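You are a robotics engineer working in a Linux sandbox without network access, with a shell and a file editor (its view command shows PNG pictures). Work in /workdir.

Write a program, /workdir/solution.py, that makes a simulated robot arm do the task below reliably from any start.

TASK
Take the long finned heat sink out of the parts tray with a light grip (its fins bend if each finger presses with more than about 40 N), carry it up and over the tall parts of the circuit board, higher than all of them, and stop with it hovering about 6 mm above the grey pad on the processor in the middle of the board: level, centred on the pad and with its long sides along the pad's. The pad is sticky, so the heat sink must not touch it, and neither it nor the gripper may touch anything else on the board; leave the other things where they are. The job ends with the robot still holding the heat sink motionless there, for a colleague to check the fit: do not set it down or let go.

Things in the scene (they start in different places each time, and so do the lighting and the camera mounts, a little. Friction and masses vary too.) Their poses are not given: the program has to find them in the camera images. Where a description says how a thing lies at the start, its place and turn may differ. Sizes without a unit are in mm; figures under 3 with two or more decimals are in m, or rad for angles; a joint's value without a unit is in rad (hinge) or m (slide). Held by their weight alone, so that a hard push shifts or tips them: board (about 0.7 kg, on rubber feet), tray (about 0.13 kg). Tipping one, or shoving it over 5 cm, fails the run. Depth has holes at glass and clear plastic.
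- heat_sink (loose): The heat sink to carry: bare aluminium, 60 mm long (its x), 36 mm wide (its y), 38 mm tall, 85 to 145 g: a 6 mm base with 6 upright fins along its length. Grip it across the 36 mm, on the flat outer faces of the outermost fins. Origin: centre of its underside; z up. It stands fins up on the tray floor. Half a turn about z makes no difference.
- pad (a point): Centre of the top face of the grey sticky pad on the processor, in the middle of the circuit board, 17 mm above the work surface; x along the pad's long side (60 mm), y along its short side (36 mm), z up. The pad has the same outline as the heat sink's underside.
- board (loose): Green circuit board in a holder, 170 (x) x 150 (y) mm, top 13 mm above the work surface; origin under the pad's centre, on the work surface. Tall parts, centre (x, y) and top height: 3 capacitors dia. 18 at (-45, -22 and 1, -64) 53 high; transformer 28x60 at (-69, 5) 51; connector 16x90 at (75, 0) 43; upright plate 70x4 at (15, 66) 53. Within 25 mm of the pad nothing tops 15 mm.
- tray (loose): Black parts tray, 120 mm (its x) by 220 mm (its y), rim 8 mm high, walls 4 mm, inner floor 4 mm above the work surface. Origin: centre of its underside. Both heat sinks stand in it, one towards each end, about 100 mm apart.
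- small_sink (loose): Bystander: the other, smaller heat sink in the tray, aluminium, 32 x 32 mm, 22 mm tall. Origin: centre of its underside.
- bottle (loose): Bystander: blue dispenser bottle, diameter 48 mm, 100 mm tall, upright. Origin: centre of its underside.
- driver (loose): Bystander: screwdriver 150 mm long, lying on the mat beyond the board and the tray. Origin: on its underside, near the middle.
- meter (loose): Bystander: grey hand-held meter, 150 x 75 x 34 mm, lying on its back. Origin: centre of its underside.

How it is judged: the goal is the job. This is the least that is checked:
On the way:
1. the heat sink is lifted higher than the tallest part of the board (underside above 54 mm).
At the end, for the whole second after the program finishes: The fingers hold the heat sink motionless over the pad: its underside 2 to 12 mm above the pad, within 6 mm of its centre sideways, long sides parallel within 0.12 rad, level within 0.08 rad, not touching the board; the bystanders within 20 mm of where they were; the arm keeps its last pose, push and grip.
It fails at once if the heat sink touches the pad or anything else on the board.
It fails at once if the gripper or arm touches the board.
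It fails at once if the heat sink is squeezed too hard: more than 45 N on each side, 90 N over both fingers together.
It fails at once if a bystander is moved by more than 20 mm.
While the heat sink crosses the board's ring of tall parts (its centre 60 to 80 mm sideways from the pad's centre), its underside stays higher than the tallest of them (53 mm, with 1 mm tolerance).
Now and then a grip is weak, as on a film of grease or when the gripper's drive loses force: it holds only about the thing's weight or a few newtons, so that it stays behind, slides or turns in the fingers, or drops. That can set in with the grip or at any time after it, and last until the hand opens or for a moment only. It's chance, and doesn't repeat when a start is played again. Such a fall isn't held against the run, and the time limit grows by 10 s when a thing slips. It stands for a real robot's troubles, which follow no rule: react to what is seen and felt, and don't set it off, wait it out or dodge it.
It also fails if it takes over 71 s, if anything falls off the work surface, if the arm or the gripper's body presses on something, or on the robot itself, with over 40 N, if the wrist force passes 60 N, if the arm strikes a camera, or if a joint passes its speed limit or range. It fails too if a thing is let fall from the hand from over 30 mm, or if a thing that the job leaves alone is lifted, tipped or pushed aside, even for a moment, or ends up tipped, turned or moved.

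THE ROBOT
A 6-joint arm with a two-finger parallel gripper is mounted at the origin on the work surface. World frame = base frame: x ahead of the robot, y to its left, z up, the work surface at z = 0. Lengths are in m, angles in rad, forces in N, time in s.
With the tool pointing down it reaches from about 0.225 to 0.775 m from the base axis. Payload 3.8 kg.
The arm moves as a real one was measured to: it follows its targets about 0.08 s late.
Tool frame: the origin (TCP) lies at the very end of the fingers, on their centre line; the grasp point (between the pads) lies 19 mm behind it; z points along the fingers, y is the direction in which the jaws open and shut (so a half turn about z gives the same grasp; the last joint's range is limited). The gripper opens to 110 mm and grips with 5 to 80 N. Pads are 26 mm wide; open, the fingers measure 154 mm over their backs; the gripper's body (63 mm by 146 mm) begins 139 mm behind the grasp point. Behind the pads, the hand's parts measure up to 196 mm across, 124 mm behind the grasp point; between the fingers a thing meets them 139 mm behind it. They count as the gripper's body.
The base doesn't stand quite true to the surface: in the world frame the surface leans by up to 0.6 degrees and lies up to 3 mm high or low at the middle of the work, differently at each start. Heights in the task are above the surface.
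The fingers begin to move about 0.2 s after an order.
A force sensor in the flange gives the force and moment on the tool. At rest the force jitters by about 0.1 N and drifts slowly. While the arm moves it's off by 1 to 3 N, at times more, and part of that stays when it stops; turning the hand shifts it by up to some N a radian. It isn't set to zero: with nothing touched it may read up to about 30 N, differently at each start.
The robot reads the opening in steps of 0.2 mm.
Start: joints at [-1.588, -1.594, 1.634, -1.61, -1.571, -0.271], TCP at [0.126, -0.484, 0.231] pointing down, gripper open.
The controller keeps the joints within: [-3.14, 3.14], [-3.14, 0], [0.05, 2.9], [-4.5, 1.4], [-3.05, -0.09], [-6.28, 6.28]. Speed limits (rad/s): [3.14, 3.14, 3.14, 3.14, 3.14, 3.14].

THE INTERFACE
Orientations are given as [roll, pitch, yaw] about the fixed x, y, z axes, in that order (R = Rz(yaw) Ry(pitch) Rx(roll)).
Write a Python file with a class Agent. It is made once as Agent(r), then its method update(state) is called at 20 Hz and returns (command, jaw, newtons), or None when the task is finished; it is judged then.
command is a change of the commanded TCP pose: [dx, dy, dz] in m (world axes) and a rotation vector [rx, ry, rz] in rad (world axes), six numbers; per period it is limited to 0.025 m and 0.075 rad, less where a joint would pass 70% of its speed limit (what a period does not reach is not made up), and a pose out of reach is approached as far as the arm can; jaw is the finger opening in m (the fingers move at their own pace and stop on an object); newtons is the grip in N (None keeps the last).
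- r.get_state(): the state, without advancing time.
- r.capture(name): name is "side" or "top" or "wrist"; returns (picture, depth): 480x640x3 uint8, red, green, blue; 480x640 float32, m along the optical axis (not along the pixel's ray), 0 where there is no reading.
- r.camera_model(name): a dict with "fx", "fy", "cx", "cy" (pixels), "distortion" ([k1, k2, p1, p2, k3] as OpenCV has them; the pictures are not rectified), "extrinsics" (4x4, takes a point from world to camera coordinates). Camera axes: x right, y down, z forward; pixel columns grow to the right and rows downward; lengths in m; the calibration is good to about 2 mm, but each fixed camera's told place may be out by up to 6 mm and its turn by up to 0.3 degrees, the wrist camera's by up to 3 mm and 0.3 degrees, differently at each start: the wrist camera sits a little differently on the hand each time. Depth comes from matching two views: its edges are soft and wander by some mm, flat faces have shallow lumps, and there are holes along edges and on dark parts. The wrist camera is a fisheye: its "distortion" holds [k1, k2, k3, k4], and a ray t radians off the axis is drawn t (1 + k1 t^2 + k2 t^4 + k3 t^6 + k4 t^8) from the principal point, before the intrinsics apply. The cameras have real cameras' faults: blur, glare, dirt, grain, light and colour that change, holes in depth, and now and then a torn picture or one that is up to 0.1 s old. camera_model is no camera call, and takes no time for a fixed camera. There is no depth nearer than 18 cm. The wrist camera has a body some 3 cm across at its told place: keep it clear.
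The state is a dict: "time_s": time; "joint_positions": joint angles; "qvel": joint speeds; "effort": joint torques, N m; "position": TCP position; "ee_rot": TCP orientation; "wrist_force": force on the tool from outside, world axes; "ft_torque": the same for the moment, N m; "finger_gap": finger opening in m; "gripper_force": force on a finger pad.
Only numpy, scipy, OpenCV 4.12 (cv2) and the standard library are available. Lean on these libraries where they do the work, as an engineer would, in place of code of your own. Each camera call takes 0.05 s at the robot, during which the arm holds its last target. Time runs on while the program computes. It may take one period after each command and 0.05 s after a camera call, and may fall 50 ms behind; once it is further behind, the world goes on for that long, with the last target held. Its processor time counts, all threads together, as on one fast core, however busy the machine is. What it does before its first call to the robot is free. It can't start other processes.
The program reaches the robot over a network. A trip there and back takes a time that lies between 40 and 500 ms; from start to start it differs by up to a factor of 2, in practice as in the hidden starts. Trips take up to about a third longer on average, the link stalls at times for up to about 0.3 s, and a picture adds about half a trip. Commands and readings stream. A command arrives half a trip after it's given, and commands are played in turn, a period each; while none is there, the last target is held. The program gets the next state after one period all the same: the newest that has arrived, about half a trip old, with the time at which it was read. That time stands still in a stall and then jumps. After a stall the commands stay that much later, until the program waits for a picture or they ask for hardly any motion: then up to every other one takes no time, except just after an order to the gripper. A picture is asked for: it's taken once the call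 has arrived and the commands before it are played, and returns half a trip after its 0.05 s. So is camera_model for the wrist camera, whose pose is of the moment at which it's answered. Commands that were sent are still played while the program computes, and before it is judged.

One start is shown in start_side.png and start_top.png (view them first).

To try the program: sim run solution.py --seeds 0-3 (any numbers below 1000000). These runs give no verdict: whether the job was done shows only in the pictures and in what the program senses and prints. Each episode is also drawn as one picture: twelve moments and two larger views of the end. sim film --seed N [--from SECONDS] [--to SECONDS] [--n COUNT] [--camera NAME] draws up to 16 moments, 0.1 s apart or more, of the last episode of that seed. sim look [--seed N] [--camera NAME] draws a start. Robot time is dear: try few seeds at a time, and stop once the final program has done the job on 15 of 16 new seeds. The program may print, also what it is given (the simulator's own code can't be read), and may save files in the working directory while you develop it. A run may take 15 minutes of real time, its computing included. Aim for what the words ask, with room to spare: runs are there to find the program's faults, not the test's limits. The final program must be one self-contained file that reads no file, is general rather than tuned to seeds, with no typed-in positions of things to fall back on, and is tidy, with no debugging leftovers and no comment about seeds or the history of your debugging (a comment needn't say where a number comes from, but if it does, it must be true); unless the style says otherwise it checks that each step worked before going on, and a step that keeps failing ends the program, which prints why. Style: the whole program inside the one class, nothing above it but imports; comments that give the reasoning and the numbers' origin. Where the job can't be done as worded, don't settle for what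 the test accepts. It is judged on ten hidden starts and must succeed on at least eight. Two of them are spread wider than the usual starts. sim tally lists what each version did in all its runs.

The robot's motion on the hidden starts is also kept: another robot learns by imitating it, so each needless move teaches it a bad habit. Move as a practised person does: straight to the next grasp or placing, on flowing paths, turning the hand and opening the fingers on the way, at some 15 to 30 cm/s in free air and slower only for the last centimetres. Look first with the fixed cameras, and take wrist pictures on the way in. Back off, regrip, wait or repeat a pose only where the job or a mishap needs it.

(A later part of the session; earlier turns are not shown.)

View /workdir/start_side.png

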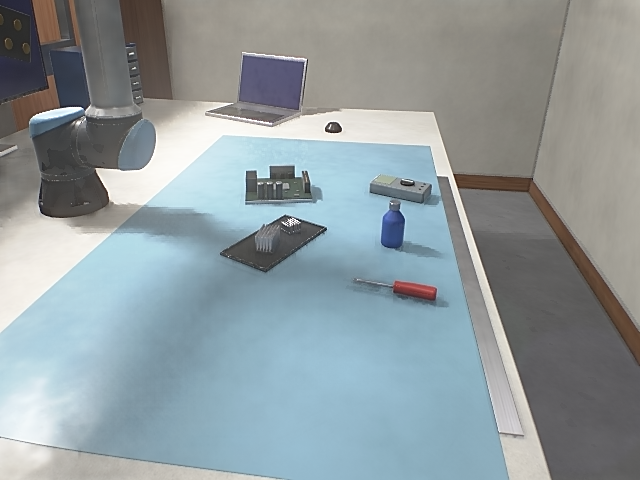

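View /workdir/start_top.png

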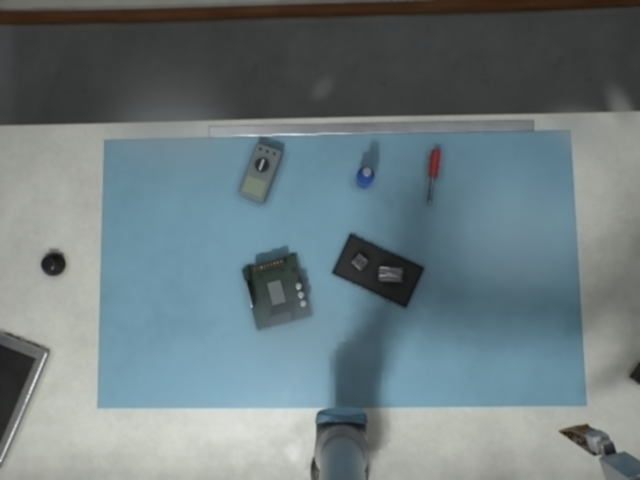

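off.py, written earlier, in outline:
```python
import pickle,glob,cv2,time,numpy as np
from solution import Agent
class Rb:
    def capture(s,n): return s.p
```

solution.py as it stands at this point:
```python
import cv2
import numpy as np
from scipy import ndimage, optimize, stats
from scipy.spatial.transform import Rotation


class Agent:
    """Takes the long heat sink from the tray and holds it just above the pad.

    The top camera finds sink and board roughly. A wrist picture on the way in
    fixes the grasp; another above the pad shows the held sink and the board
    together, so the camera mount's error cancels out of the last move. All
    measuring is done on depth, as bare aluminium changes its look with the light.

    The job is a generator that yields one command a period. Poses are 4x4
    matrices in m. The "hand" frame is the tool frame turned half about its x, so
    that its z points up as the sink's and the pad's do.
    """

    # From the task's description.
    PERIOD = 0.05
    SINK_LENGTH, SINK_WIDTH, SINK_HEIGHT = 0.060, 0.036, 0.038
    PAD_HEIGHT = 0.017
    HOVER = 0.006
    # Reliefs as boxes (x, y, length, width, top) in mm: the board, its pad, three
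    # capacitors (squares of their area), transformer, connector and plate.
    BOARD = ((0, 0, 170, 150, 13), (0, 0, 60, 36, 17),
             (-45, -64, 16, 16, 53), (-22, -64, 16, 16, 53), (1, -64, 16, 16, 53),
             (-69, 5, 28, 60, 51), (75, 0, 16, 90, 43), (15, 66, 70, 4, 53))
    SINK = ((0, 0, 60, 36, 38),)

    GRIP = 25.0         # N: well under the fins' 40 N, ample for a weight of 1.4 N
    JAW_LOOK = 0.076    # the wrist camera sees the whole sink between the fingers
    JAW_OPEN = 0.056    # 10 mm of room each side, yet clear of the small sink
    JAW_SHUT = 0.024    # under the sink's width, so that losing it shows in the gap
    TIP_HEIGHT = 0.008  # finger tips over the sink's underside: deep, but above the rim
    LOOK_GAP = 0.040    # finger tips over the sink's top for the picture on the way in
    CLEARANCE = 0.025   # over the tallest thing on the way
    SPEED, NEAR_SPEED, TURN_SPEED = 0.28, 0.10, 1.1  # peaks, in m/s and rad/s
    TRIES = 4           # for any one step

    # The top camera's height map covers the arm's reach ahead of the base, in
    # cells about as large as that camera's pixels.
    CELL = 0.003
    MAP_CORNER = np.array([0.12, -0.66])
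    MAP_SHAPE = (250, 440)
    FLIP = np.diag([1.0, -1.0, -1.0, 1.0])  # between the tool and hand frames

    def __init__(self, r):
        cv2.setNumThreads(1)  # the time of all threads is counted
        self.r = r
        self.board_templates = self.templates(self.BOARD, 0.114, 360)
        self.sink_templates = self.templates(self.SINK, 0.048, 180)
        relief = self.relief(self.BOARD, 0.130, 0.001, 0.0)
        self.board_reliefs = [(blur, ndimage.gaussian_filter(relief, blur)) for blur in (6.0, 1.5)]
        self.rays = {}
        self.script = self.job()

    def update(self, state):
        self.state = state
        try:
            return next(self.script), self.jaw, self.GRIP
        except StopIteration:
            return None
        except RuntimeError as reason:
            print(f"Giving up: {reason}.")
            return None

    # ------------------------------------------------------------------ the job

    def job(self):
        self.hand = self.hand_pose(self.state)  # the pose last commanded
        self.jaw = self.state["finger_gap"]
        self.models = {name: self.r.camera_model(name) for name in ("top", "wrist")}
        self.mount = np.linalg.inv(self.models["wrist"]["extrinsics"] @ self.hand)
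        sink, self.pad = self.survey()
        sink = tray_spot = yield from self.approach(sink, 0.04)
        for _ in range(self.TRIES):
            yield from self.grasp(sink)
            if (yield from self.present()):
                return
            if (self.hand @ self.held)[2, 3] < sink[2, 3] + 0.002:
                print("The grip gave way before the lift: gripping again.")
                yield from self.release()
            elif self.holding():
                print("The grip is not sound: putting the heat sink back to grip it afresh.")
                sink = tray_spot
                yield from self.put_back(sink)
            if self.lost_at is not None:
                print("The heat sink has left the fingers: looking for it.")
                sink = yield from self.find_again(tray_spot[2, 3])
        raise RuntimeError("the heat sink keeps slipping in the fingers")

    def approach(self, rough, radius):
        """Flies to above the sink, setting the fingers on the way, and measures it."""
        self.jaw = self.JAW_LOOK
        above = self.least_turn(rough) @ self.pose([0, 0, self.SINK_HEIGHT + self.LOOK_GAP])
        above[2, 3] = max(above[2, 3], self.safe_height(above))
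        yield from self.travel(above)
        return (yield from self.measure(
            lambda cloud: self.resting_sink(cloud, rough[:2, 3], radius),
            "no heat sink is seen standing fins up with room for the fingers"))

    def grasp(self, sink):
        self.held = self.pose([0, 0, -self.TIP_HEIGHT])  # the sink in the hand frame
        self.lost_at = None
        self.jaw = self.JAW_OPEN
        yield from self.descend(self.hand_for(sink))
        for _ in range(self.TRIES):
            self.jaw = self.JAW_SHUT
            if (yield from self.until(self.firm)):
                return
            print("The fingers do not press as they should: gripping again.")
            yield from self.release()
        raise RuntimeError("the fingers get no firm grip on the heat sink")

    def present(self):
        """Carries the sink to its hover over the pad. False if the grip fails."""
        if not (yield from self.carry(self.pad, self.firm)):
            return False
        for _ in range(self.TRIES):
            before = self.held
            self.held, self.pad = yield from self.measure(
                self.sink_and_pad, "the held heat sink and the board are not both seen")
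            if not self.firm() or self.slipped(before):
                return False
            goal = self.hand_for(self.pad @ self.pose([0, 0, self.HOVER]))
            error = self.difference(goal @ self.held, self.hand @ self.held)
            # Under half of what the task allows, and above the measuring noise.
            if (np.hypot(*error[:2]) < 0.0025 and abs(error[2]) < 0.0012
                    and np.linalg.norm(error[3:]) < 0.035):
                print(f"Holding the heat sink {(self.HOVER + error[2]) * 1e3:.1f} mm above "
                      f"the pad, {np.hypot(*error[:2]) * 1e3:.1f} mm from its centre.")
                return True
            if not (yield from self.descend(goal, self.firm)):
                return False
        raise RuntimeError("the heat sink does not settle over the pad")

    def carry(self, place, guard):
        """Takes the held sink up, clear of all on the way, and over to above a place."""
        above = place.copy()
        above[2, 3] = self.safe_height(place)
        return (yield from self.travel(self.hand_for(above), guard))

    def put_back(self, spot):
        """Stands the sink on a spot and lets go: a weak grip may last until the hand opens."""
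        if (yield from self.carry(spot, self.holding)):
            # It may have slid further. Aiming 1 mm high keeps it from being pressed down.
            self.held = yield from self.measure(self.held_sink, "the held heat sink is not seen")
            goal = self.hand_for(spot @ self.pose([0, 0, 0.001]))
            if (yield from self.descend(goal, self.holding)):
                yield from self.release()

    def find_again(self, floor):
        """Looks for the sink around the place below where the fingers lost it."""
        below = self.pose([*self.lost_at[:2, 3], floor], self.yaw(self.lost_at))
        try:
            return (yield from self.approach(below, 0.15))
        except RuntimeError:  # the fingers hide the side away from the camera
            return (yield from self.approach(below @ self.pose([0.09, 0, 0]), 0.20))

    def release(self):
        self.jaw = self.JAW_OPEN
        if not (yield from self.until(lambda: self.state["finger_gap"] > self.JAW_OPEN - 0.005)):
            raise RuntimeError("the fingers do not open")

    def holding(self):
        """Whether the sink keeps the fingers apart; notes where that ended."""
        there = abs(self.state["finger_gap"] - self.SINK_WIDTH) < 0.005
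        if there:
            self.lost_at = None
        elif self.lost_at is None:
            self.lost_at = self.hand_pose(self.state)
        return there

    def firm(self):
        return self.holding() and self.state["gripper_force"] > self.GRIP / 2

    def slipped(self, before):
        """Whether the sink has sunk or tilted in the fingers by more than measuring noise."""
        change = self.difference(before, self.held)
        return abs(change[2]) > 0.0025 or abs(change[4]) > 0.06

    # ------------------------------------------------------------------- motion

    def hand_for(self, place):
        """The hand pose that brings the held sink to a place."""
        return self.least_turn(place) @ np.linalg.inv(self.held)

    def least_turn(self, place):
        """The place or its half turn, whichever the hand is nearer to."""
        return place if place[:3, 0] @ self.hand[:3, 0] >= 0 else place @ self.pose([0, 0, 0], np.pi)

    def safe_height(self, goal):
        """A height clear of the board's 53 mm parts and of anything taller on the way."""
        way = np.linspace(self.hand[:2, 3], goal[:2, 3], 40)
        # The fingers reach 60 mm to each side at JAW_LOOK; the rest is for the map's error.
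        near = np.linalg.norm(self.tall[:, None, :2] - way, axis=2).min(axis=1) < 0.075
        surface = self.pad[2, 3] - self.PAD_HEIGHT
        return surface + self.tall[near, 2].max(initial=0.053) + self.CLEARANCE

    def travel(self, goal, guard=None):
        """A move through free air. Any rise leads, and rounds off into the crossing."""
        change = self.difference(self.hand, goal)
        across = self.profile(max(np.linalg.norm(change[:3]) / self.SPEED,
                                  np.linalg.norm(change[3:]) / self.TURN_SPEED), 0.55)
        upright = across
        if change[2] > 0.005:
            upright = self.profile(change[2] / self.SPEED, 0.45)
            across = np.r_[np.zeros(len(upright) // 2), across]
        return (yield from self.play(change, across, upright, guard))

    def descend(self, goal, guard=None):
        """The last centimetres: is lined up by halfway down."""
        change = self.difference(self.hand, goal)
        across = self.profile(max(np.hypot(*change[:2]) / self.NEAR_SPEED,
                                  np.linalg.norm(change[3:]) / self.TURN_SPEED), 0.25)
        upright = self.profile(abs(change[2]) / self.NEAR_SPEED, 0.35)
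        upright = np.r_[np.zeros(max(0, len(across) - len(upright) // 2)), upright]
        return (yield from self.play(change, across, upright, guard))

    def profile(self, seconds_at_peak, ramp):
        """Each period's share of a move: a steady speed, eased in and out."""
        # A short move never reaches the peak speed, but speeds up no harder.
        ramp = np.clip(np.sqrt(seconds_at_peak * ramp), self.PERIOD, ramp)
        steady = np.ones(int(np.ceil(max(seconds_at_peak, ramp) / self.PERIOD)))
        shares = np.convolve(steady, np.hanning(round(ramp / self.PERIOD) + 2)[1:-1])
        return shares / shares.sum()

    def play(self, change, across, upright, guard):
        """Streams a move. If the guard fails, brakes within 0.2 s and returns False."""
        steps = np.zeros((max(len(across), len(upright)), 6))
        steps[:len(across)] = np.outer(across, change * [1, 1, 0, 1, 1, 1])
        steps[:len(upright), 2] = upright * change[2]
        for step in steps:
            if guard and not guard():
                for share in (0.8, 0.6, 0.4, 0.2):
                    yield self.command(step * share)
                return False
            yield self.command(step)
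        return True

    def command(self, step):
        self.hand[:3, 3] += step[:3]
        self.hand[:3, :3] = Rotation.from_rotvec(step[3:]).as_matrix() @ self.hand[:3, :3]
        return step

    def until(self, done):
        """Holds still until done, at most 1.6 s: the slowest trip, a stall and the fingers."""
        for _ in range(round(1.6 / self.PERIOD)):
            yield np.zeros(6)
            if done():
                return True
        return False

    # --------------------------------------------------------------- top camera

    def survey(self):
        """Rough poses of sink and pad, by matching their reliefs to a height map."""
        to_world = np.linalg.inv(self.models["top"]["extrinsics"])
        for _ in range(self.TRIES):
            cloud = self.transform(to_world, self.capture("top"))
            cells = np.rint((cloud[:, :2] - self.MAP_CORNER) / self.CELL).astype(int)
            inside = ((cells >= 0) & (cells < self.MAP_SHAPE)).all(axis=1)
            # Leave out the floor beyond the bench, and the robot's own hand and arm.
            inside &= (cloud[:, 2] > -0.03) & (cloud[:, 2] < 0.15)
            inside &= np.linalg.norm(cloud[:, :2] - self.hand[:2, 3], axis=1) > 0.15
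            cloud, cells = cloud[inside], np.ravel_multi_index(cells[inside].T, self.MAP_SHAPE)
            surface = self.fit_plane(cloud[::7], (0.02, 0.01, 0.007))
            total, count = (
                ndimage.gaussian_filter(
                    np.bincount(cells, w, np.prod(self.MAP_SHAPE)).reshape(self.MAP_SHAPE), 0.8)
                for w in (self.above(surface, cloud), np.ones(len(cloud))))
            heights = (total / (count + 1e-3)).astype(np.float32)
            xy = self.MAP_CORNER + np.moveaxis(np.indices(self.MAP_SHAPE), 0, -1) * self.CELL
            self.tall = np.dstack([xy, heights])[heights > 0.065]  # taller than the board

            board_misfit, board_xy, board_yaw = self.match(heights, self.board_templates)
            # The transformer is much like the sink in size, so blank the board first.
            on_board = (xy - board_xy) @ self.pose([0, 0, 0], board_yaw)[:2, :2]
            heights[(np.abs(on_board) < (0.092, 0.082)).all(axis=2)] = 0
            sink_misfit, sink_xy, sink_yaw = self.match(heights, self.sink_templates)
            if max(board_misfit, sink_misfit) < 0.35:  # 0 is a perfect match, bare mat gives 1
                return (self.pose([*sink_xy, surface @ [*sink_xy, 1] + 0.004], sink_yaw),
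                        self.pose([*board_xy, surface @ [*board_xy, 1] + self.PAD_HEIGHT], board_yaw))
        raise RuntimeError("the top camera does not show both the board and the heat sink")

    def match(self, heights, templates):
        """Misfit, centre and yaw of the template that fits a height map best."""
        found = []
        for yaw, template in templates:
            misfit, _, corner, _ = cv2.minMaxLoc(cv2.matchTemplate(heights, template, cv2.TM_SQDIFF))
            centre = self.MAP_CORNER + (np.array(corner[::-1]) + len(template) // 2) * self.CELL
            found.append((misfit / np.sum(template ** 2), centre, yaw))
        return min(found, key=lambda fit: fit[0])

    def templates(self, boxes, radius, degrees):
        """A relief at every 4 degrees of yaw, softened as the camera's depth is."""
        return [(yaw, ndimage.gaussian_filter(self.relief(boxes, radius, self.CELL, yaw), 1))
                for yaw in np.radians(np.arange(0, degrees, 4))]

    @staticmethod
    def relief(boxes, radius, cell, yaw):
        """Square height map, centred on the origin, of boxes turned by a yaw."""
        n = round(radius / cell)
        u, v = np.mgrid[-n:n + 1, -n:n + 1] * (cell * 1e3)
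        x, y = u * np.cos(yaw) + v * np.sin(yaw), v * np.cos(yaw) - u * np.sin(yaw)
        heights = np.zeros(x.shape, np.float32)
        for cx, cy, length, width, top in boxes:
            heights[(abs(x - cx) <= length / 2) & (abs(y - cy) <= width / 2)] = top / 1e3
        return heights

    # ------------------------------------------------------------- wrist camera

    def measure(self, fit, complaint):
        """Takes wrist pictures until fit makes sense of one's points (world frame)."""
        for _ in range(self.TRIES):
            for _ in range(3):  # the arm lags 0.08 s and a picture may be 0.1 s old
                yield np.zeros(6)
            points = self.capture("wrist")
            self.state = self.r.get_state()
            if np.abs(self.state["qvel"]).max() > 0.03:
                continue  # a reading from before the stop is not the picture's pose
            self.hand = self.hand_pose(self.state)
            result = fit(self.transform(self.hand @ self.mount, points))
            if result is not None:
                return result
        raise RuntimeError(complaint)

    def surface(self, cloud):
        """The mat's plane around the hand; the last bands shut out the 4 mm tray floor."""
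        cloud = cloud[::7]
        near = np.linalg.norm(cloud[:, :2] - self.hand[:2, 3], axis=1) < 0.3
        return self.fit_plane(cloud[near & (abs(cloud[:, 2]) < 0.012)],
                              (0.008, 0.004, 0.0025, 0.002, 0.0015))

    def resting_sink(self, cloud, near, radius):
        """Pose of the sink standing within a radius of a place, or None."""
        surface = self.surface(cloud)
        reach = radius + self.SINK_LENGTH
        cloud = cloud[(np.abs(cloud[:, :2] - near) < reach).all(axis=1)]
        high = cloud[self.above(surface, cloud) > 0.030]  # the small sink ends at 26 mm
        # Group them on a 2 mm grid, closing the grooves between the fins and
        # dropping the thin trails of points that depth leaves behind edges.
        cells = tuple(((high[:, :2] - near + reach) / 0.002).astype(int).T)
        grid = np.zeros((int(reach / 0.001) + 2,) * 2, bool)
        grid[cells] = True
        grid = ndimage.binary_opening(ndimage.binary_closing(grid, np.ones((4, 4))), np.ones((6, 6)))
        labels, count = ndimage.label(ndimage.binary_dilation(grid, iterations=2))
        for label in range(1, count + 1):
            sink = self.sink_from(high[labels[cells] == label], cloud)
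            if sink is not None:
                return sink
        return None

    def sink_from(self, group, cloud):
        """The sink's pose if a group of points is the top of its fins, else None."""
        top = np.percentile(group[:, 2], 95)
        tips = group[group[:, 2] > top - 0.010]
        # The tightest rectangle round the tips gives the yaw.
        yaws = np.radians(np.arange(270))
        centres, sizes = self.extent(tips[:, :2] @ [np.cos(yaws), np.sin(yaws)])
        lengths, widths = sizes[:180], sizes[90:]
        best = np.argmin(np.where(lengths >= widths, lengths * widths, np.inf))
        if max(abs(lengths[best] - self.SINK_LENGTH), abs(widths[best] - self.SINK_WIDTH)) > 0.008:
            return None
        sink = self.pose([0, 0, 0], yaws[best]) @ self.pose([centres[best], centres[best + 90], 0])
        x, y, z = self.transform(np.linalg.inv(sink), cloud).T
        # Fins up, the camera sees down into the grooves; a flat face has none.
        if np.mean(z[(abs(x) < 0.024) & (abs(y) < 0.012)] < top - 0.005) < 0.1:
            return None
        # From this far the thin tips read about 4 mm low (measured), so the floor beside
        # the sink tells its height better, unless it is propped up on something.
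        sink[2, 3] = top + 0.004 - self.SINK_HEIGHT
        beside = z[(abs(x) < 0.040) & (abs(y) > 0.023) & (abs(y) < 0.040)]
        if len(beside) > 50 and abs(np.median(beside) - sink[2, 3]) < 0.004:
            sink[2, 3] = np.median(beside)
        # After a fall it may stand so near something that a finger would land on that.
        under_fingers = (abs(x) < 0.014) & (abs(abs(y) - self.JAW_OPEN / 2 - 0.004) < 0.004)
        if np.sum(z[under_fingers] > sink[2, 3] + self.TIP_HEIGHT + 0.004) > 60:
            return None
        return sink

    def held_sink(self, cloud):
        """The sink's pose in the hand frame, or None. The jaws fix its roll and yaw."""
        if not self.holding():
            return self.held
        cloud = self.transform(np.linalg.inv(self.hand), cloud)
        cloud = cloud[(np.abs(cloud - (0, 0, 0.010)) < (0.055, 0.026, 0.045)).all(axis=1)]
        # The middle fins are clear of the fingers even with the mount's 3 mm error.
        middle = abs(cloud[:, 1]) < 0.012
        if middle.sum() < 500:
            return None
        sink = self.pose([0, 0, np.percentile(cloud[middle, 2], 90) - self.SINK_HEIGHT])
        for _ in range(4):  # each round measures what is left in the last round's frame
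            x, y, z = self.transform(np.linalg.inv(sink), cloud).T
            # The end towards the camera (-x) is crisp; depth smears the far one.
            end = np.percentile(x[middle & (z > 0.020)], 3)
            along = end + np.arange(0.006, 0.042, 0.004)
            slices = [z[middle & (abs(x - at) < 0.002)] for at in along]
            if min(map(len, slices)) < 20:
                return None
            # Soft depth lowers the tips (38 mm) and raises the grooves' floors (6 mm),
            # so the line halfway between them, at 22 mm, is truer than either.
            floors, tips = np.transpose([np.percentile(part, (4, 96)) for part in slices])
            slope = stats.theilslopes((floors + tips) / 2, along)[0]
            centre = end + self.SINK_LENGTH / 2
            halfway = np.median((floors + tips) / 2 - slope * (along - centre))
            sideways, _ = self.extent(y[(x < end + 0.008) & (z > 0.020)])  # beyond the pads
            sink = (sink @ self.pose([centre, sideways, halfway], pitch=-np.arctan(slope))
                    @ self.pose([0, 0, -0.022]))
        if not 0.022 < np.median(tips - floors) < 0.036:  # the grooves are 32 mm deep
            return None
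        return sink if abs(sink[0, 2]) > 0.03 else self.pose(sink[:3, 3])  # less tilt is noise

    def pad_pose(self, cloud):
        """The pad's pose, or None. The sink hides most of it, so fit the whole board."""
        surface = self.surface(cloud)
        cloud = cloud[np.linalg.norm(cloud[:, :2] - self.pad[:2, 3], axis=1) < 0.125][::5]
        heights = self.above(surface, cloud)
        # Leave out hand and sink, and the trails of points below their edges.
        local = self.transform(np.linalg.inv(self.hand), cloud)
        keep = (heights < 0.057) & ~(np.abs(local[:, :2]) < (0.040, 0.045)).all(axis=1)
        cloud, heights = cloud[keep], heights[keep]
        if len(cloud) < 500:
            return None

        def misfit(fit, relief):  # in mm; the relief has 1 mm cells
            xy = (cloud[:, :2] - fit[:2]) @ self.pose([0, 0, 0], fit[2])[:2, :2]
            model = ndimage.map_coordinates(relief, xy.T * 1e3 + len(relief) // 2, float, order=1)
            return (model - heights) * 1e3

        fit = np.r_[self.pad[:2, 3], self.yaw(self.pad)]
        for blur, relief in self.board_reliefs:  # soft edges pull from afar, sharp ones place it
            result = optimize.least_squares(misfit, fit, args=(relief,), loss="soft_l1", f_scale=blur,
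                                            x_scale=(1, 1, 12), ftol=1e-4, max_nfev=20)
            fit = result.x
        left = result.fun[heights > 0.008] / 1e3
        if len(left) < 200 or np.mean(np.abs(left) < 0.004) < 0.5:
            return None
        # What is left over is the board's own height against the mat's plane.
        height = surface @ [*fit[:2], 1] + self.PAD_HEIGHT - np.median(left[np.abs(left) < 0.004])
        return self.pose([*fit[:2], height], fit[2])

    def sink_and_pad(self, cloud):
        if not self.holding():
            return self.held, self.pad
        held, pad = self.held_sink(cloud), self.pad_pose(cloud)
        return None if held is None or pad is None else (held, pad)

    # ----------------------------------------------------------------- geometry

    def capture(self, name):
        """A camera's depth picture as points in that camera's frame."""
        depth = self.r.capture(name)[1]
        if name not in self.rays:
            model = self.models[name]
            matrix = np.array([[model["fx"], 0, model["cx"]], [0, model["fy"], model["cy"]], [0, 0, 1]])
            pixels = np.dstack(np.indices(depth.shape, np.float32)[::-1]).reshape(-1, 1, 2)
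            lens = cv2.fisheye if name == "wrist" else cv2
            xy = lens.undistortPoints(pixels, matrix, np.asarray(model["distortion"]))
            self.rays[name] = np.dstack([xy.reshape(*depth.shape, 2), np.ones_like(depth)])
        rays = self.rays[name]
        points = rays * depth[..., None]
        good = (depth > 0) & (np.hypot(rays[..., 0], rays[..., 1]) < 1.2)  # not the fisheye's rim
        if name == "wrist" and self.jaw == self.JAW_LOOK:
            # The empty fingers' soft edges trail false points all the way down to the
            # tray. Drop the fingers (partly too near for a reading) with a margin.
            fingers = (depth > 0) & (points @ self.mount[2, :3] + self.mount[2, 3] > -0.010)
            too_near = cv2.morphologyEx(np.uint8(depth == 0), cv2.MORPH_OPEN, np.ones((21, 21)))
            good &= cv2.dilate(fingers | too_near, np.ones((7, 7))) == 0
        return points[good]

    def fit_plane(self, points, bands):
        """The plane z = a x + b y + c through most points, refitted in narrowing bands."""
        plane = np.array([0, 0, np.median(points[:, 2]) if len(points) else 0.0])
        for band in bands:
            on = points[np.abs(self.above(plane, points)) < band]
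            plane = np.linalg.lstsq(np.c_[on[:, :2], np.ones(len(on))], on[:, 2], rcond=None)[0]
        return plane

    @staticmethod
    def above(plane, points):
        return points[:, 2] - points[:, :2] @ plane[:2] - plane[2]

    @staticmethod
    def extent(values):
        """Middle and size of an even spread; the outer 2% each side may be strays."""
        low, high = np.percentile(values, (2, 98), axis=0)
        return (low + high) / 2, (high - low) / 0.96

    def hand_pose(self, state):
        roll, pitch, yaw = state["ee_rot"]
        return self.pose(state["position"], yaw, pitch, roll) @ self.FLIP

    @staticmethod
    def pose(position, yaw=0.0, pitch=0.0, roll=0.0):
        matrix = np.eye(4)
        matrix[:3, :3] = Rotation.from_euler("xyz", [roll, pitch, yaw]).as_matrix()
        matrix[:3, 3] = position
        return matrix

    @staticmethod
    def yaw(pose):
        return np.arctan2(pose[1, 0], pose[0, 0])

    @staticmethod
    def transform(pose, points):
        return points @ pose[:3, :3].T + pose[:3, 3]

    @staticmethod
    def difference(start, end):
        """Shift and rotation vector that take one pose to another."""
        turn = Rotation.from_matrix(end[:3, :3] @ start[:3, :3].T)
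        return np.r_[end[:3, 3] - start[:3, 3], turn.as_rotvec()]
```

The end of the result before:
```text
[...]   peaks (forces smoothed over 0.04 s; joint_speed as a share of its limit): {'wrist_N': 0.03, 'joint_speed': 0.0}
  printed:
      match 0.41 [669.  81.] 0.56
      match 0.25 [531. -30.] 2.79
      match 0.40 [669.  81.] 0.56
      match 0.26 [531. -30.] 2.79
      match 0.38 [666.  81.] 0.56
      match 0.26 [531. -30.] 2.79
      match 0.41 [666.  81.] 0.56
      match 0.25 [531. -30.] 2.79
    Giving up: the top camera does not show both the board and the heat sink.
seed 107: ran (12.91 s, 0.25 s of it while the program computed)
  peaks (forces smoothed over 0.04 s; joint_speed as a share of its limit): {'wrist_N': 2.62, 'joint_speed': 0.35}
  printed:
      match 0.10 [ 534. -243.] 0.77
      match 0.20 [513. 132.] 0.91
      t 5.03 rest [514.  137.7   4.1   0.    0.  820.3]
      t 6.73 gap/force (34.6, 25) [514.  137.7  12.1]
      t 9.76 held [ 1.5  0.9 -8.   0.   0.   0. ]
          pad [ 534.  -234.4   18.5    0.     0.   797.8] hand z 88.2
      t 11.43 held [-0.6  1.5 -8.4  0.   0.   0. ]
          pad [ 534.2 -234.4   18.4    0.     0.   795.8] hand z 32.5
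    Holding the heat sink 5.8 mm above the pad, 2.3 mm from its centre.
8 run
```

```bash
cd /workdir; cat > top.py <<'E'
from off import *
import sys
class A(Agent):
    def match(s,h,*t):
        o=super().match(h,*t);s.H.append((h.copy(),o));return o
r=Rb();a=A(r);rows=[]
for f in sorted(glob.glob('d/r*.pkl')):
    D=pickle.load(open(f,'rb'));a.models=D['models'];n,im,d,st=D['pics'][0];r.p=(im,d);a.hand=a.hand_pose(st);a.H=[];a.TRIES=1
    try:a.survey()
    except RuntimeError:pass
    (h,b),(_,k)=a.H[:2];print(f,'%.2f %.2f'%(b[0],k[0]),b[1]*1e3,k[1]*1e3)
    z=cv2.applyColorMap(np.clip((h[::-1,::-1]+.015)/.08*255,0,255).astype(np.uint8),cv2.COLORMAP_TURBO)
    c=im[120:370,100:540,::-1].copy();c2=c.copy();c2[d[120:370,100:540]==0]=(255,0,255)
    rows.append((max(b[0],k[0]),cv2.resize(np.hstack([c,c2,z]),None,fx=1.5,fy=1.5)))
cv2.imwrite('a.png',np.vstack([x[1] for x in sorted(rows,key=lambda x:-x[0])[:4]]))
E
python3 top.py
```

View /workdir/a.png

```text
d/r1799216389326273341.pkl 0.07 0.11 [450.  69.] [ 474. -237.]
d/r1799216390457252784.pkl 0.08 0.13 [396. 255.] [ 594. -264.]
d/r1799216390970796053.pkl 0.08 0.14 [ 567. -228.] [651. 195.]
d/r1799216391232403868.pkl 0.07 0.10 [627. -93.] [567. 237.]
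d/r1799216398597734709.pkl 0.11 0.16 [ 639. -228.] [576. 153.]
d/r1799216398598827559.pkl 0.09 0.15 [ 381. -231.] [492. 126.]
d/r1799216399508520564.pkl 0.08 0.15 [471. 297.] [ 675. -195.]
d/r1799216400159029496.pkl 0.08 0.20 [ 516. -204.] [483.  99.]
d/r1799216510889592806.pkl 0.08 0.14 [ 567. -228.] [651. 195.]
d/r1799216519946514296.pkl 0.07 0.11 [450.  69.] [ 474. -237.]
d/r1799216530734967183.pkl 0.08 0.13 [396. 255.] [ 594. -264.]
d/r1799216550355711313.pkl 0.11 0.16 [ 639. -228.] [576. 153.]
d/r1799216589696531058.pkl 0.09 0.17 [615. 231.] [ 549. -102.]
d/r1799216589909839086.pkl 0.08 0.26 [ 585. -207.] [537. 105.]
d/r1799216590801016812.pkl 0.40 0.17 [606.  99.] [ 534. -273.]
d/r1799216591552308778.pkl 0.08 0.15 [ 459. -159.] [648.   3.]
d/r1799216596787990506.pkl 0.41 0.25 [669.  81.] [531. -30.]
d/r1799216599653065345.pkl 0.12 0.21 [ 648. -237.] [567. 129.]
d/r1799216601726174511.pkl 0.10 0.20 [ 534. -243.] [513. 132.]
d/r1799216605448008739.pkl 0.06 0.21 [516. -87.] [513. 219.]
```

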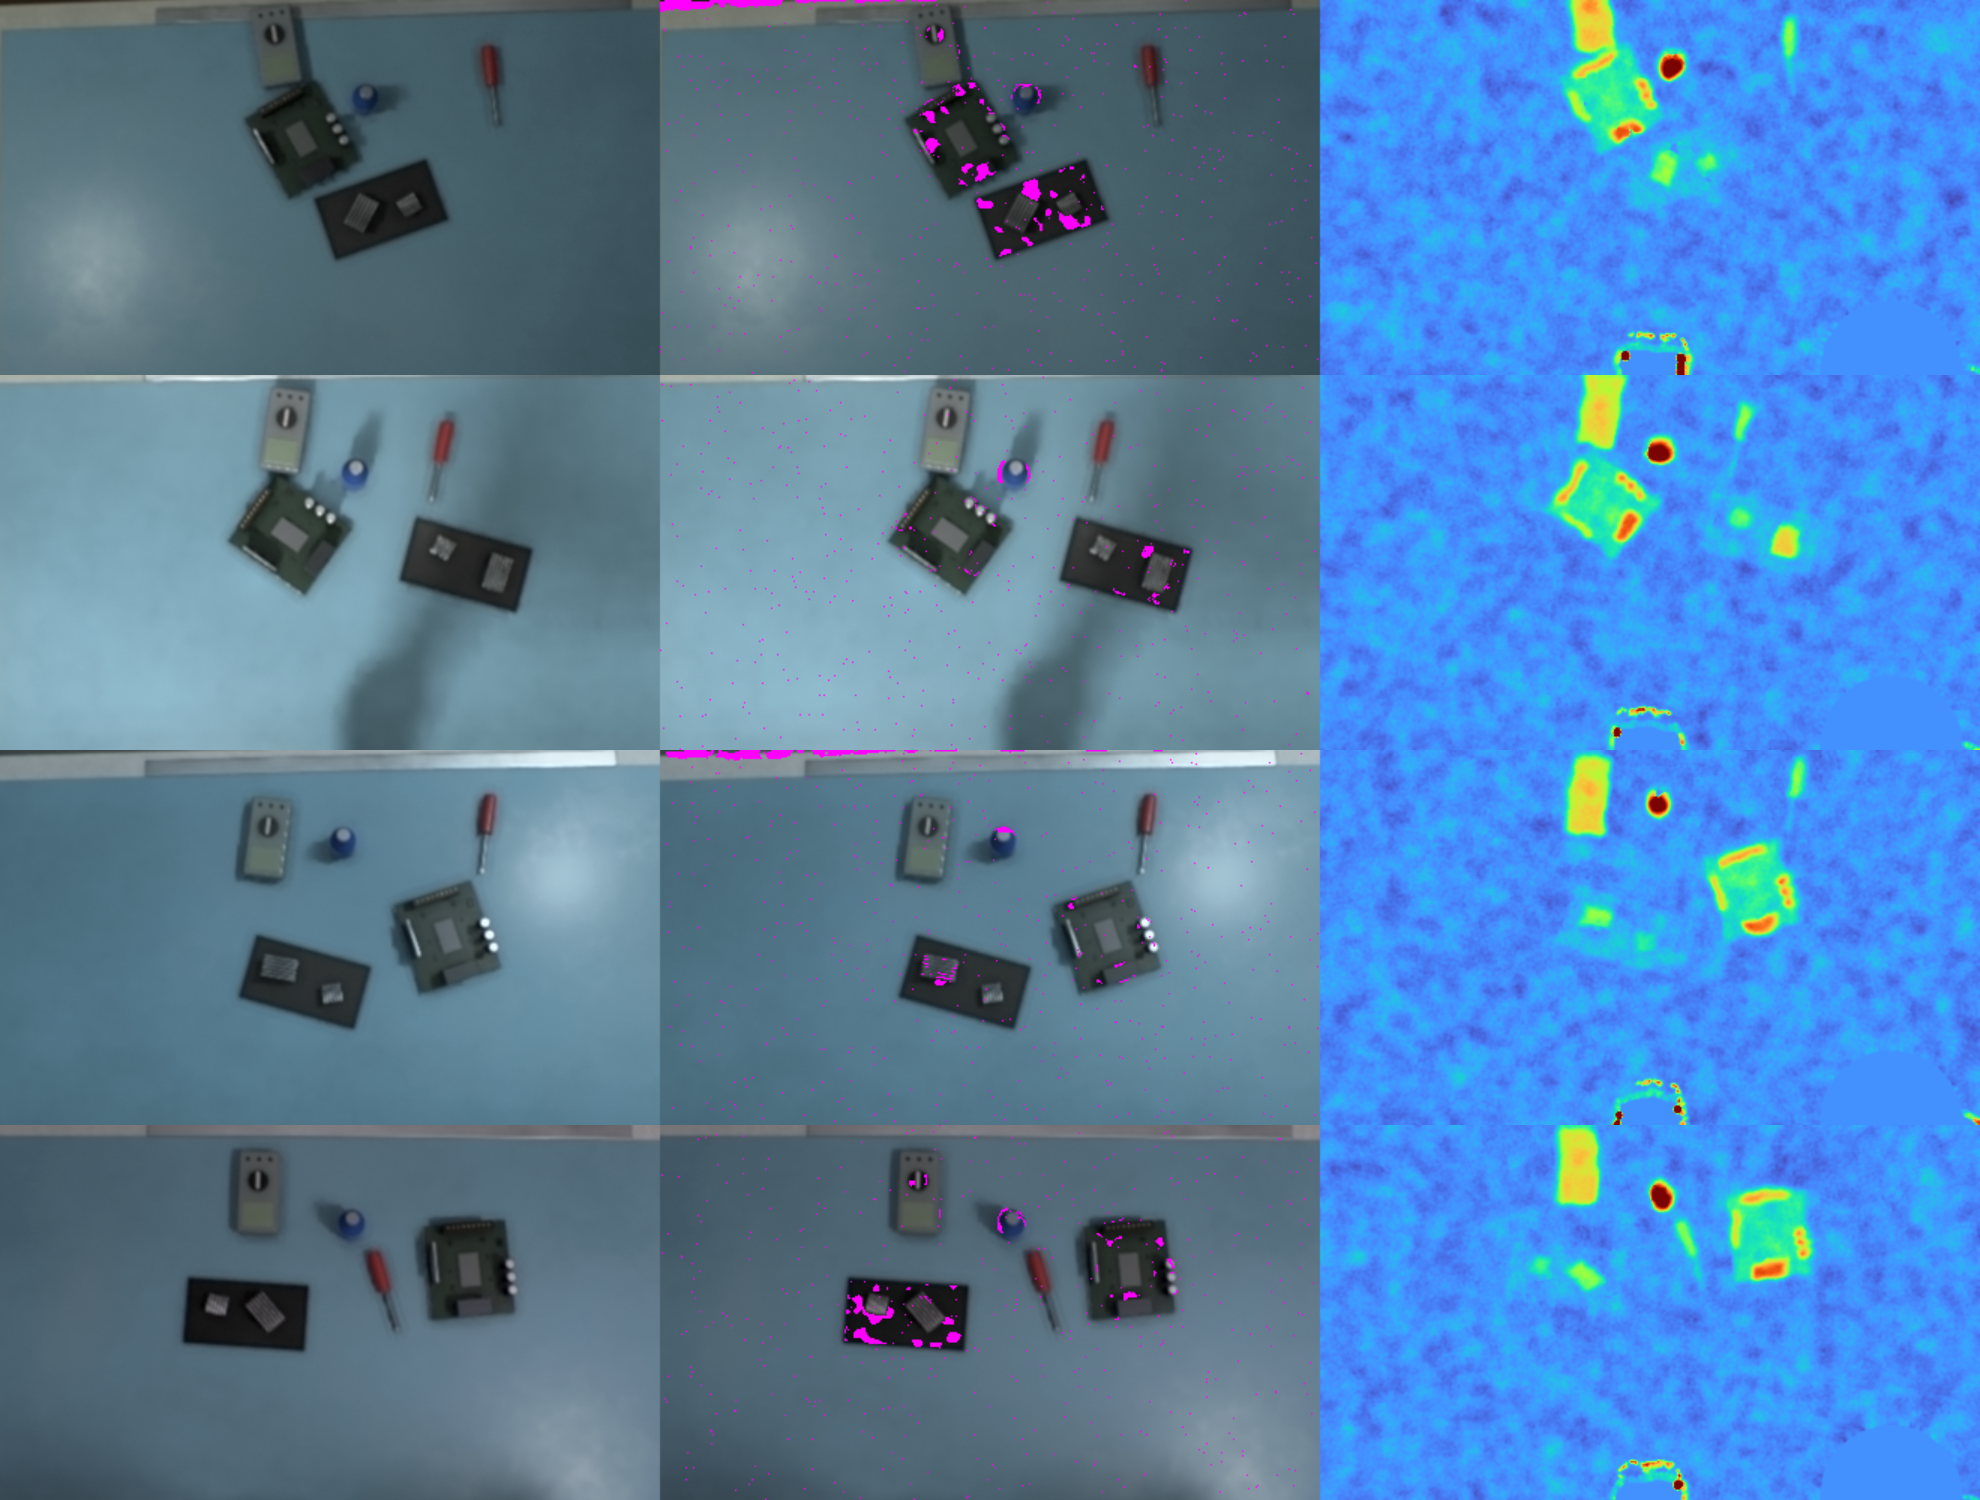

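```bash
cd /workdir; cat > ed.py <<'E'
s=open('solution.py').read()
def rep(a,b):
    global s
    assert s.count(a)==1,a
    s=s.replace(a,b)
def between(a,b,t):
    global s
    s=s[:s.index(a)]+t+s[s.index(b):]
rep("    SINK = ((0, 0, 60, 36, 38),)","    # The sink on its patch of tray floor. From afar, fins and grooves blur to some 33 mm.\n    SINK = ((0, 0, 84, 64, 4), (0, 0, 60, 36, 33))")
rep("CELL = 0.003","CELL = 0.004");rep("(250, 440)","(200, 330)");rep("cells about as large as that camera's pixels.","cells a little larger than that camera's pixels.")
rep("self.BOARD, 0.114, 360","self.BOARD, 0.120, 360");rep("self.SINK, 0.048, 180","self.SINK, 0.060, 180")
rep("self.relief(self.BOARD, 0.130, 0.001, 0.0)","self.relief(self.BOARD, 0.150, 0.001, 0.0)")
rep("for blur in (6.0, 1.5)]","for blur in (10, 4, 1.5)]")
rep('''            inside &= np.linalg.norm(cloud[:, :2] - self.hand''','''            inside &= np.linalg.norm(cloud[:, :2], axis=1) > 0.22
            inside &= np.linalg.norm(cloud[:, :2] - self.hand''')
rep('''            cloud = self.transform(to_world, self.capture("top"))
''','''            points, colours = self.capture("top")
            cloud = self.transform(to_world, points)
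''')
rep('points = self.capture("wrist")','points, _ = self.capture("wrist")')
rep('''as points in that camera's frame."""
        depth = self.r.capture(name)[1]''','''as points in that camera's frame, and their colours."""
        picture, depth = self.r.capture(name)''')
rep("return points[good]","return points[good], picture[good]")
between("            total, count = (","            xy = self.MAP_CORNER +",'''            count, heights, blue = (
                ndimage.gaussian_filter(
                    np.bincount(cells, w, np.prod(self.MAP_SHAPE)).reshape(self.MAP_SHAPE), 0.7)
                for w in (np.ones(len(cloud)), self.above(surface, cloud), colours[inside, 2]))
            heights, blue = np.float32([heights, blue] / (count + 1e-3))
''')
between("            board_misfit, board_xy","                return (self.pose([*sink_xy",'''            board_misfit, board_xy, board_yaw = self.match(heights, self.board_templates, 0)
            # The transformer and the screwdriver's handle are much like the sink in size,
            # so blank the board and count it against a place if no black tray surrounds it.
            local = (xy - board_xy) @ self.pose([0, 0, 0], board_yaw)[:2, :2]
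            on_board = (np.abs(local) < (0.095, 0.085)).all(axis=2)
            heights[on_board] = 0
            dark = (blue < 0.7 * np.median(blue)) & ~on_board
            off_tray = 0.3 * (1 - ndimage.uniform_filter(np.float32(dark), round(0.090 / self.CELL)))
            sink_misfit, sink_xy, sink_yaw = self.match(heights, self.sink_templates, off_tray)
            if board_misfit < 0.3 and sink_misfit < 0.6:  # 0 is perfect, bare mat 1 or more
''')
between("    def match(","    def templates(",'''    def match(self, heights, templates, penalty):
        """Misfit, centre and yaw of the template that fits a height map best."""
        found = []
        for yaw, template in templates:
            # Only its own outline counts: other things may stand right beside it.
            misfit = cv2.matchTemplate(heights, template, cv2.TM_SQDIFF, mask=np.uint8(template > 2e-4))
            misfit = np.pad(misfit / np.sum(template ** 2), len(template) // 2,
                            constant_values=np.inf) + penalty
            cell = np.unravel_index(np.argmin(misfit), misfit.shape)
            found.append((misfit[cell], self.MAP_CORNER + np.multiply(cell, self.CELL), yaw))
        return min(found, key=lambda fit: fit[0])

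''')
rep("every 4 degrees","every 5 degrees");rep("degrees, 4))","degrees, 5))")
# approach / travel
rep("self.approach(sink, 0.04)","self.approach(sink)")
rep("                sink = yield from self.find_again(tray_spot[2, 3])",'''                below = self.pose([*self.lost_at[:2, 3], tray_spot[2, 3]], self.yaw(self.lost_at))
                sink = yield from self.approach(below)''')
between("    def approach(","    def grasp(",'''    def approach(self, rough):
        """Flies to above the sink, setting the fingers on the way, and measures it."""
        self.jaw = self.JAW_LOOK
        # The fingers hide the side away from the camera: if need be, look there too.
        for shift in (0.0, 0.08):
            offset = self.pose([shift, 0, self.SINK_HEIGHT + self.LOOK_GAP])
            yield from self.travel(self.least_turn(rough) @ offset)
            sink = yield from self.measure(lambda cloud: self.resting_sink(cloud, rough[:2, 3]))
            if sink is not None:
                return sink
        raise RuntimeError("no heat sink is seen standing fins up with room for the fingers")

''')
between("    def carry(","    def release(",'''    def put_back(self, spot):
        """Stands the sink on a spot and lets go: a weak grip may last until the hand opens."""
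        if not (yield from self.travel(self.hand_for(spot, self.LOOK_GAP), self.holding)):
            return
        held = yield from self.measure(self.held_sink)  # it may have slid further
        if held is None:
            raise RuntimeError("the heat sink hangs so askew that it cannot be set down")
        self.held = held
        # Aiming 1 mm high keeps it from being pressed into the tray.
        if (yield from self.descend(self.hand_for(spot, 0.001), self.holding)):
            yield from self.release()

''')
rep('''        if not (yield from self.carry(self.pad, self.firm)):
''','''        above = self.hand_for(self.pad, self.TALLEST_PART + self.CLEARANCE - self.PAD_HEIGHT)
        if not (yield from self.travel(above, self.firm)):
''')
rep('''            before = self.held
            self.held, self.pad = yield from self.measure(
                self.sink_and_pad, "the held heat sink and the board are not both seen")
''','''            seen = yield from self.measure(self.sink_and_pad)
            if seen is None:
                print("The held heat sink and the board are not both recognised.")
                return False
            before = self.held
            self.held, self.pad = seen
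''')
rep("self.hand_for(self.pad @ self.pose([0, 0, self.HOVER]))","self.hand_for(self.pad, self.HOVER)")
rep('"the heat sink keeps slipping in the fingers"','"no grip brought the heat sink soundly to the pad"')
rep("    HOVER = 0.006\n","    TALLEST_PART = 0.053\n    HOVER = 0.006\n")
rep("# finger tips over the sink's top for the picture on the way in","# room left below the fingers or the sink for a picture on the way in")
between("    def hand_for(","    def least_turn(",'''    def hand_for(self, place, height=0.0):
        """The hand pose that brings the held sink to a height above a place."""
        return self.least_turn(place) @ self.pose([0, 0, height]) @ np.linalg.inv(self.held)

''')
between("    def safe_height(","    def descend(",'''    def safe_height(self, goal):
        """A height for the hand that clears the board's parts and anything taller on the way."""
        way = np.linspace(self.hand[:2, 3], goal[:2, 3], 40)
        # The fingers reach 60 mm to each side at JAW_LOOK; the rest is for the map's error.
        near = np.linalg.norm(self.tall[:, None, :2] - way, axis=2).min(axis=1) < 0.080
        tallest = self.tall[near, 2].max(initial=self.TALLEST_PART)
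        load = -self.held[2, 3] if self.jaw == self.JAW_SHUT else 0.0
        return self.pad[2, 3] - self.PAD_HEIGHT + tallest + self.CLEARANCE + load

    def travel(self, goal, guard=None):
        """A move through free air: up, across and down as needed, with rounded corners."""
        change = self.difference(self.hand, goal)
        across = self.profile(max(np.linalg.norm(change[:3]) / self.SPEED,
                                  np.linalg.norm(change[3:]) / self.TURN_SPEED), 0.55)
        stays_local = np.hypot(*change[:2]) < 0.02
        fall = 0.0 if stays_local else max(0.0, self.safe_height(goal) - goal[2, 3])
        if fall < 0.010:  # CLEARANCE can spare this much
            fall = 0.0
        rise = change[2] + fall
        up = across
        if rise > 0.005 and not stays_local:
            up = self.profile(rise / self.SPEED, 0.5)
            across = np.r_[np.zeros(len(up) // 2), across]
        legs = [(across, change * [1, 1, 0, 1, 1, 1]), (up, rise * self.UP)]
        if fall:
            down = np.r_[np.zeros(max(0, len(across) - 6)), self.profile(fall / self.SPEED, 0.7)]
            legs.append((down, -fall * self.UP))
        return (yield from self.play(legs, guard))

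''')
rep('''        upright = self.profile(abs(change[2]) / self.NEAR_SPEED, 0.35)
        upright = np.r_[np.zeros(max(0, len(across) - len(upright) // 2)), upright]
        return (yield from self.play(change, across, upright, guard))''','''        down = self.profile(abs(change[2]) / self.NEAR_SPEED, 0.35)
        down = np.r_[np.zeros(max(0, len(across) - len(down) // 2)), down]
        legs = [(across, change * [1, 1, 0, 1, 1, 1]), (down, change[2] * self.UP)]
        return (yield from self.play(legs, guard))''')
between("    def play(","        for step in steps:",'''    def play(self, legs, guard):
        """Streams overlapping legs. If the guard fails, brakes in 0.2 s and returns False."""
        steps = np.zeros((max(len(shares) for shares, _ in legs), 6))
        for shares, change in legs:
            steps[:len(shares)] += np.outer(shares, change)
''')
rep("  # between the tool and hand frames\n","  # between the tool and hand frames\n    UP = np.array([0, 0, 1, 0, 0, 0])       # as a command\n")
rep("def measure(self, fit, complaint):","def measure(self, fit):")
rep("until fit makes sense of one's points (world frame).","until fit makes sense of one's points (world frame), or None.")
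rep("        raise RuntimeError(complaint)","        return None")
rep('''near, radius):
        """Pose of the sink standing within a radius of a place, or None."""''','''near):
        """Pose of the sink standing near a place, or None."""''')
rep("reach = radius + self.SINK_LENGTH","reach = 0.18  # a sink that falls on the move skids on")
rep('''        for label in range(1, count + 1):
            sink = self.sink_from(high[labels[cells] == label], cloud)''','''        groups = [high[labels[cells] == label] for label in range(1, count + 1)]
        for group in sorted(groups, key=lambda g: np.linalg.norm(g[:, :2].mean(axis=0) - near)):
            sink = self.sink_from(group, cloud)''')
rep("< top - 0.005) < 0.1:","< top - 0.005) < 0.3:")
open('solution.py','w').write(s)
E
python3 ed.py
cat > st.py <<'E'
from off import *
src=open('solution.py').read()
src=src.replace("        if not 0.022 < np.median(tips","        self.X=(np.arcsin(sink[0,2]),stats.theilslopes(tips,along)[0],stats.theilslopes(floors,along)[0],slope,np.median(tips-floors),min(map(len,slices))/1e3)\n        if not 0.022 < np.median(tips")
src=src.replace("        if len(left) < 200 or","        self.Y=(len(cloud),len(left),np.mean(np.abs(left) < 0.004))\n        if len(left) < 200 or")
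exec(src)
class A(Agent):
    def match(s,h,t,p):
        o=super().match(h,t,p);xy=s.MAP_CORNER+np.moveaxis(np.indices(s.MAP_SHAPE),0,-1)*s.CELL
        o2=super().match(h,t,p+9*(np.linalg.norm(xy-o[1],axis=2)<.045));print('%.2f/%.2f'%(o[0],o2[0]),o[1]*1e3,round(o[2],2),int(np.linalg.norm(o2[1]-o[1])*1e3),end=' | ');return o
r=Rb();a=A(r);rng=np.random.default_rng(0);X=[]
for f in sorted(glob.glob('d/r*.pkl')):
    D=pickle.load(open(f,'rb'));a.models=D['models'];a.mount=D['mount'];n,im,d,st=D['pics'][0];r.p=(im,d);a.hand=a.hand_pose(st);a.jaw=.024
    a.survey();print()
    for n,im,d,st in D['pics']:
        if n=='wrist' and st['finger_gap']<.04 and np.linalg.norm(st['position'][:2]-D['pad'][:2,3])<.05:
            r.p=(im,d);a.state=st;a.hand=a.hand_pose(st);c=a.transform(a.hand@a.mount,a.capture('wrist')[0]);h=a.held_sink(c)
            p,t,fl,sl,dep,n=a.X;X.append((p,p-(t-sl),p-(fl-sl)));e=[]
            for k in range(4):
                an=rng.uniform(0,7);a.pad=D['pad']@a.pose([.028*np.cos(an),.028*np.sin(an),0],rng.choice([-.15,.15]));q=a.pad_pose(c);e.append(99 if q is None else np.linalg.norm((q-D['pad'])[:3,3])*1e3)
            print('      ',h[:3,3]*1e3,np.array([*X[-1],dep,n])*1e3,np.array(e),np.array(a.Y))
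print(np.mean(X,0)*1e3,np.std(X,0)*1e3)
E
python3 st.py
```

```text
0.05/0.49 [452.  68.] 0.26 248 | 0.22/0.34 [ 472. -236.] 0.09 115 | 
       [ 0.3   0.04 -8.37] [ -1.21  17.01 -23.22  28.05 130.  ] [0.37 0.45 0.46 0.35] [5333.   1880.      0.81]
       [ 0.56 -0.01 -8.28] [  0.59  12.88 -11.86  28.37 109.  ] [0.05 0.17 0.06 0.13] [7640.   2939.      0.79]
0.06/0.51 [396. 256.] 0.17 45 | 0.12/0.43 [ 596. -264.] 2.97 112 | 
       [-0.47 -0.34 -7.77] [ -7.11   3.61 -23.57  28.71 141.  ] [0.98 0.97 0.99 0.96] [3715.   1902.      0.79]
       [-0.23 -0.07 -7.77] [  5.74  18.99  -6.76  28.46 149.  ] [0.09 0.06 0.11 0.08] [6054.   3150.      0.76]
0.07/0.47 [ 564. -228.] 0.09 45 | 0.08/0.42 [648. 196.] 1.57 487 | 
       [ 0.3  -0.58 -8.5 ] [ -3.13 -11.69  -6.73  29.4  145.  ] [0.45 0.46 0.53 0.49] [4847.   2134.      0.78]
       [ 0.12 -0.41 -8.56] [  1.84   5.78   0.16  29.37 143.  ] [0.28 0.05 0.12 0.04] [7210.   3300.      0.77]
0.06/0.49 [628. -92.] 0.44 45 | 0.10/0.45 [564. 236.] 0.0 116 | 
       [ 0.17  0.47 -7.6 ] [-17.65 -17.44 -10.2   28.47 148.  ] [0.65 0.67 0.66 0.6 ] [4323.  2245.     0.8]
       [ 0.22  0.65 -7.77] [  1.56   4.61   3.83  28.32 143.  ] [0.08 0.08 0.26 0.39] [6103.   3467.      0.78]
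0.09/0.44 [ 636. -228.] 0.87 45 | 0.15/0.35 [576. 152.] 0.17 112 | 
       [ 0.34 -1.59 -8.54] [-18.92  -3.71 -35.46  28.8  139.  ] [0.47 0.44 0.34 0.38] [5433.   2078.      0.81]
       [ 0.27 -1.71 -8.44] [-15.94  12.98 -44.14  28.95 121.  ] [0.06 0.09 0.1  0.15] [7748.   3183.      0.78]
0.07/0.48 [ 380. -232.] 0.0 48 | 0.16/0.56 [492. 128.] 0.17 493 | 
       [ 0.65 -0.09 -8.44] [  4.39   7.78   2.04  28.35 141.  ] [0.61 0.6  0.49 0.57] [4720.   2234.      0.83]
       [ 1.   -0.11 -8.41] [  0.84   2.83  -0.79  28.29 143.  ] [0.05 0.09 0.05 0.1 ] [8051.   3315.      0.78]
0.07/0.47 [472. 296.] 0.79 45 | 0.08/0.30 [ 672. -196.] 1.75 102 | 
       [ 0.39  0.02 -8.69] [ -0.78  23.19 -21.63  28.4  144.  ] [0.18 0.19 0.18 0.19] [4376.   2456.      0.79]
       [ 0.3   0.53 -8.73] [  9.13  23.22  -1.91  28.74 145.  ] [0.06 0.05 0.1  0.03] [5602.   3280.      0.75]
0.06/0.51 [ 516. -204.] 0.17 55 | 0.15/0.45 [484. 100.] 1.75 479 | 
       [ 0.34 -2.52 -8.52] [ -2.15   3.15   3.08  28.68 141.  ] [0.13 0.13 0.17 0.19] [4322.   2090.      0.78]
       [-0.02 -2.01 -8.5 ] [ -3.91  12.89 -21.41  28.44 126.  ] [0.09 0.1  0.14 0.06] [5256.   3292.      0.78]
0.07/0.47 [ 564. -228.] 0.09 45 | 0.08/0.42 [648. 196.] 1.57 487 | 
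       [-0.61 -0.24 -8.71] [ -2.45  14.99 -12.63  29.57 152.  ] [0.53 0.38 0.45 0.33] [4663.   2209.      0.76]
       [-0.89 -0.76 -8.86] [  3.97  12.98 -10.45  29.39 144.  ] [0.13 0.04 0.13 0.08] [5258.   3357.      0.75]
0.05/0.49 [452.  68.] 0.26 248 | 0.22/0.34 [ 472. -236.] 0.09 115 | 
       [ 1.08  0.6  -7.83] [-22.72   9.76 -60.1   27.55 106.  ] [0.43 0.53 0.39 0.5 ] [5385.   1915.      0.82]
       [ 1.    0.73 -7.97] [-16.24  20.98 -40.27  27.62 121.  ] [0.06 0.15 0.05 0.1 ] [7527.   2916.      0.77]
0.06/0.51 [396. 256.] 0.17 45 | 0.12/0.43 [ 596. -264.] 2.97 112 | 
       [ 1.82 -1.52 -9.04] [  1.63  18.08 -24.76  29.41 138.  ] [0.78 0.77 0.91 0.82] [4447.   1983.      0.78]
       [ 1.43 -1.28 -9.26] [  6.04  16.48  -7.34  29.29 143.  ] [0.11 0.05 0.11 0.03] [5131.   2945.      0.76]
0.09/0.44 [ 636. -228.] 0.87 45 | 0.15/0.35 [576. 152.] 0.17 112 | 
       [ 0.47 -1.57 -8.47] [-21.17  20.46 -70.32  28.81 142.  ] [0.42 0.48 0.43 0.46] [4349.  2126.     0.8]
       [ 0.04 -1.25 -8.59] [ -7.96  20.85 -37.3   29.24 128.  ] [0.04 0.12 0.1  0.13] [7308.   3230.      0.78]
0.07/0.48 [616. 232.] 0.7 45 | 0.13/0.40 [ 552. -104.] 2.62 277 | 
       [ 0.28 -1.12 -8.23] [  1.06  19.52 -16.82  28.66 128.  ] [0.87 0.91 0.87 0.89] [5484.  2059.     0.8]
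       [ 1.06 -0.49 -8.1 ] [ -5.88  25.83 -35.27  28.83 125.  ] [0.1  0.05 0.05 0.15] [6823.   3375.      0.76]
0.07/0.53 [ 584. -204.] 0.35 45 | 0.15/0.49 [536. 104.] 1.4 109 | 
       [ 0.88 -0.06 -7.84] [-16.24   9.4  -37.33  29.51 142.  ] [0.81 0.86 0.83 0.81] [5531.   2181.      0.79]
       [-0.19  1.16 -7.78] [-19.28  -2.11 -35.62  29.02 135.  ] [0.11 0.06 0.18 0.08] [4851.   3062.      0.73]
0.07/0.45 [608.  96.] 0.96 80 | 0.13/0.34 [ 536. -272.] 2.88 100 | 
       [ 0.77  0.76 -7.8 ] [ -1.03  10.95 -26.4   28.69 140.  ] [0.54 0.54 0.56 0.56] [4538.   1796.      0.78]
       [ 1.43  0.61 -7.78] [ -6.29   2.94 -20.43  28.66 144.  ] [0.09 0.04 0.12 0.06] [7814.   4543.      0.59]
0.06/0.45 [ 460. -160.] 0.0 45 | 0.07/0.48 [648.   0.] 2.18 94 | 
       [ 2.01 -0.34 -8.15] [-36.78 -14.15 -61.11  28.62 130.  ] [0.53 0.37 0.25 0.32] [5171.   2215.      0.84]
       [ 1.75 -0.39 -8.24] [-24.83   7.36 -58.23  28.8  136.  ] [0.61 0.52 0.59 0.6 ] [5304.   3225.      0.79]
       [ 1.64  0.04 -8.31] [-33.22  -1.86 -51.64  28.66 136.  ] [0.1  0.1  0.04 0.08] [7421.   3287.      0.79]
0.07/0.41 [672.  72.] 0.44 56 | 0.12/0.36 [532. -32.] 2.88 88 | 
0.09/0.47 [ 648. -240.] 0.09 45 | 0.11/0.49 [568. 128.] 0.87 213 | 
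       [ 0.24 -0.97 -8.31] [ -0.12  21.87 -14.49  28.54 127.  ] [0.74 0.69 0.56 0.58] [4374.   2138.      0.73]
       [-0.55 -0.68 -8.75] [ 10.41  27.5   -4.31  28.65 124.  ] [0.17 0.04 0.11 0.05] [5809.   3128.      0.76]
0.07/0.48 [ 532. -244.] 0.79 46 | 0.09/0.37 [512. 132.] 0.79 76 | 
       [ 1.47  0.85 -8.01] [-14.4   16.21 -52.04  28.69 143.  ] [0.4  0.17 0.22 0.27] [5180.   1861.      0.74]
       [-0.55  1.49 -8.38] [ 14.02  25.36  19.83  28.06 147.  ] [0.08 0.08 0.1  0.08] [5285.   2997.      0.74]
0.04/0.48 [516. -88.] 0.52 45 | 0.14/0.46 [512. 220.] 1.31 493 | 
       [-0.45  2.28 -8.58] [ -2.78   1.4   -5.11  28.53 142.  ] [0.17 0.21 0.22 0.23] [4752.   2463.      0.81]
       [-0.13  2.11 -8.68] [ -8.14   1.92 -22.43  28.78 147.  ] [0.12 0.09 0.05 0.1 ] [5688.   3301.      0.76]
[ -6.39  10.33 -22.65] [11.64 11.   20.91]
```

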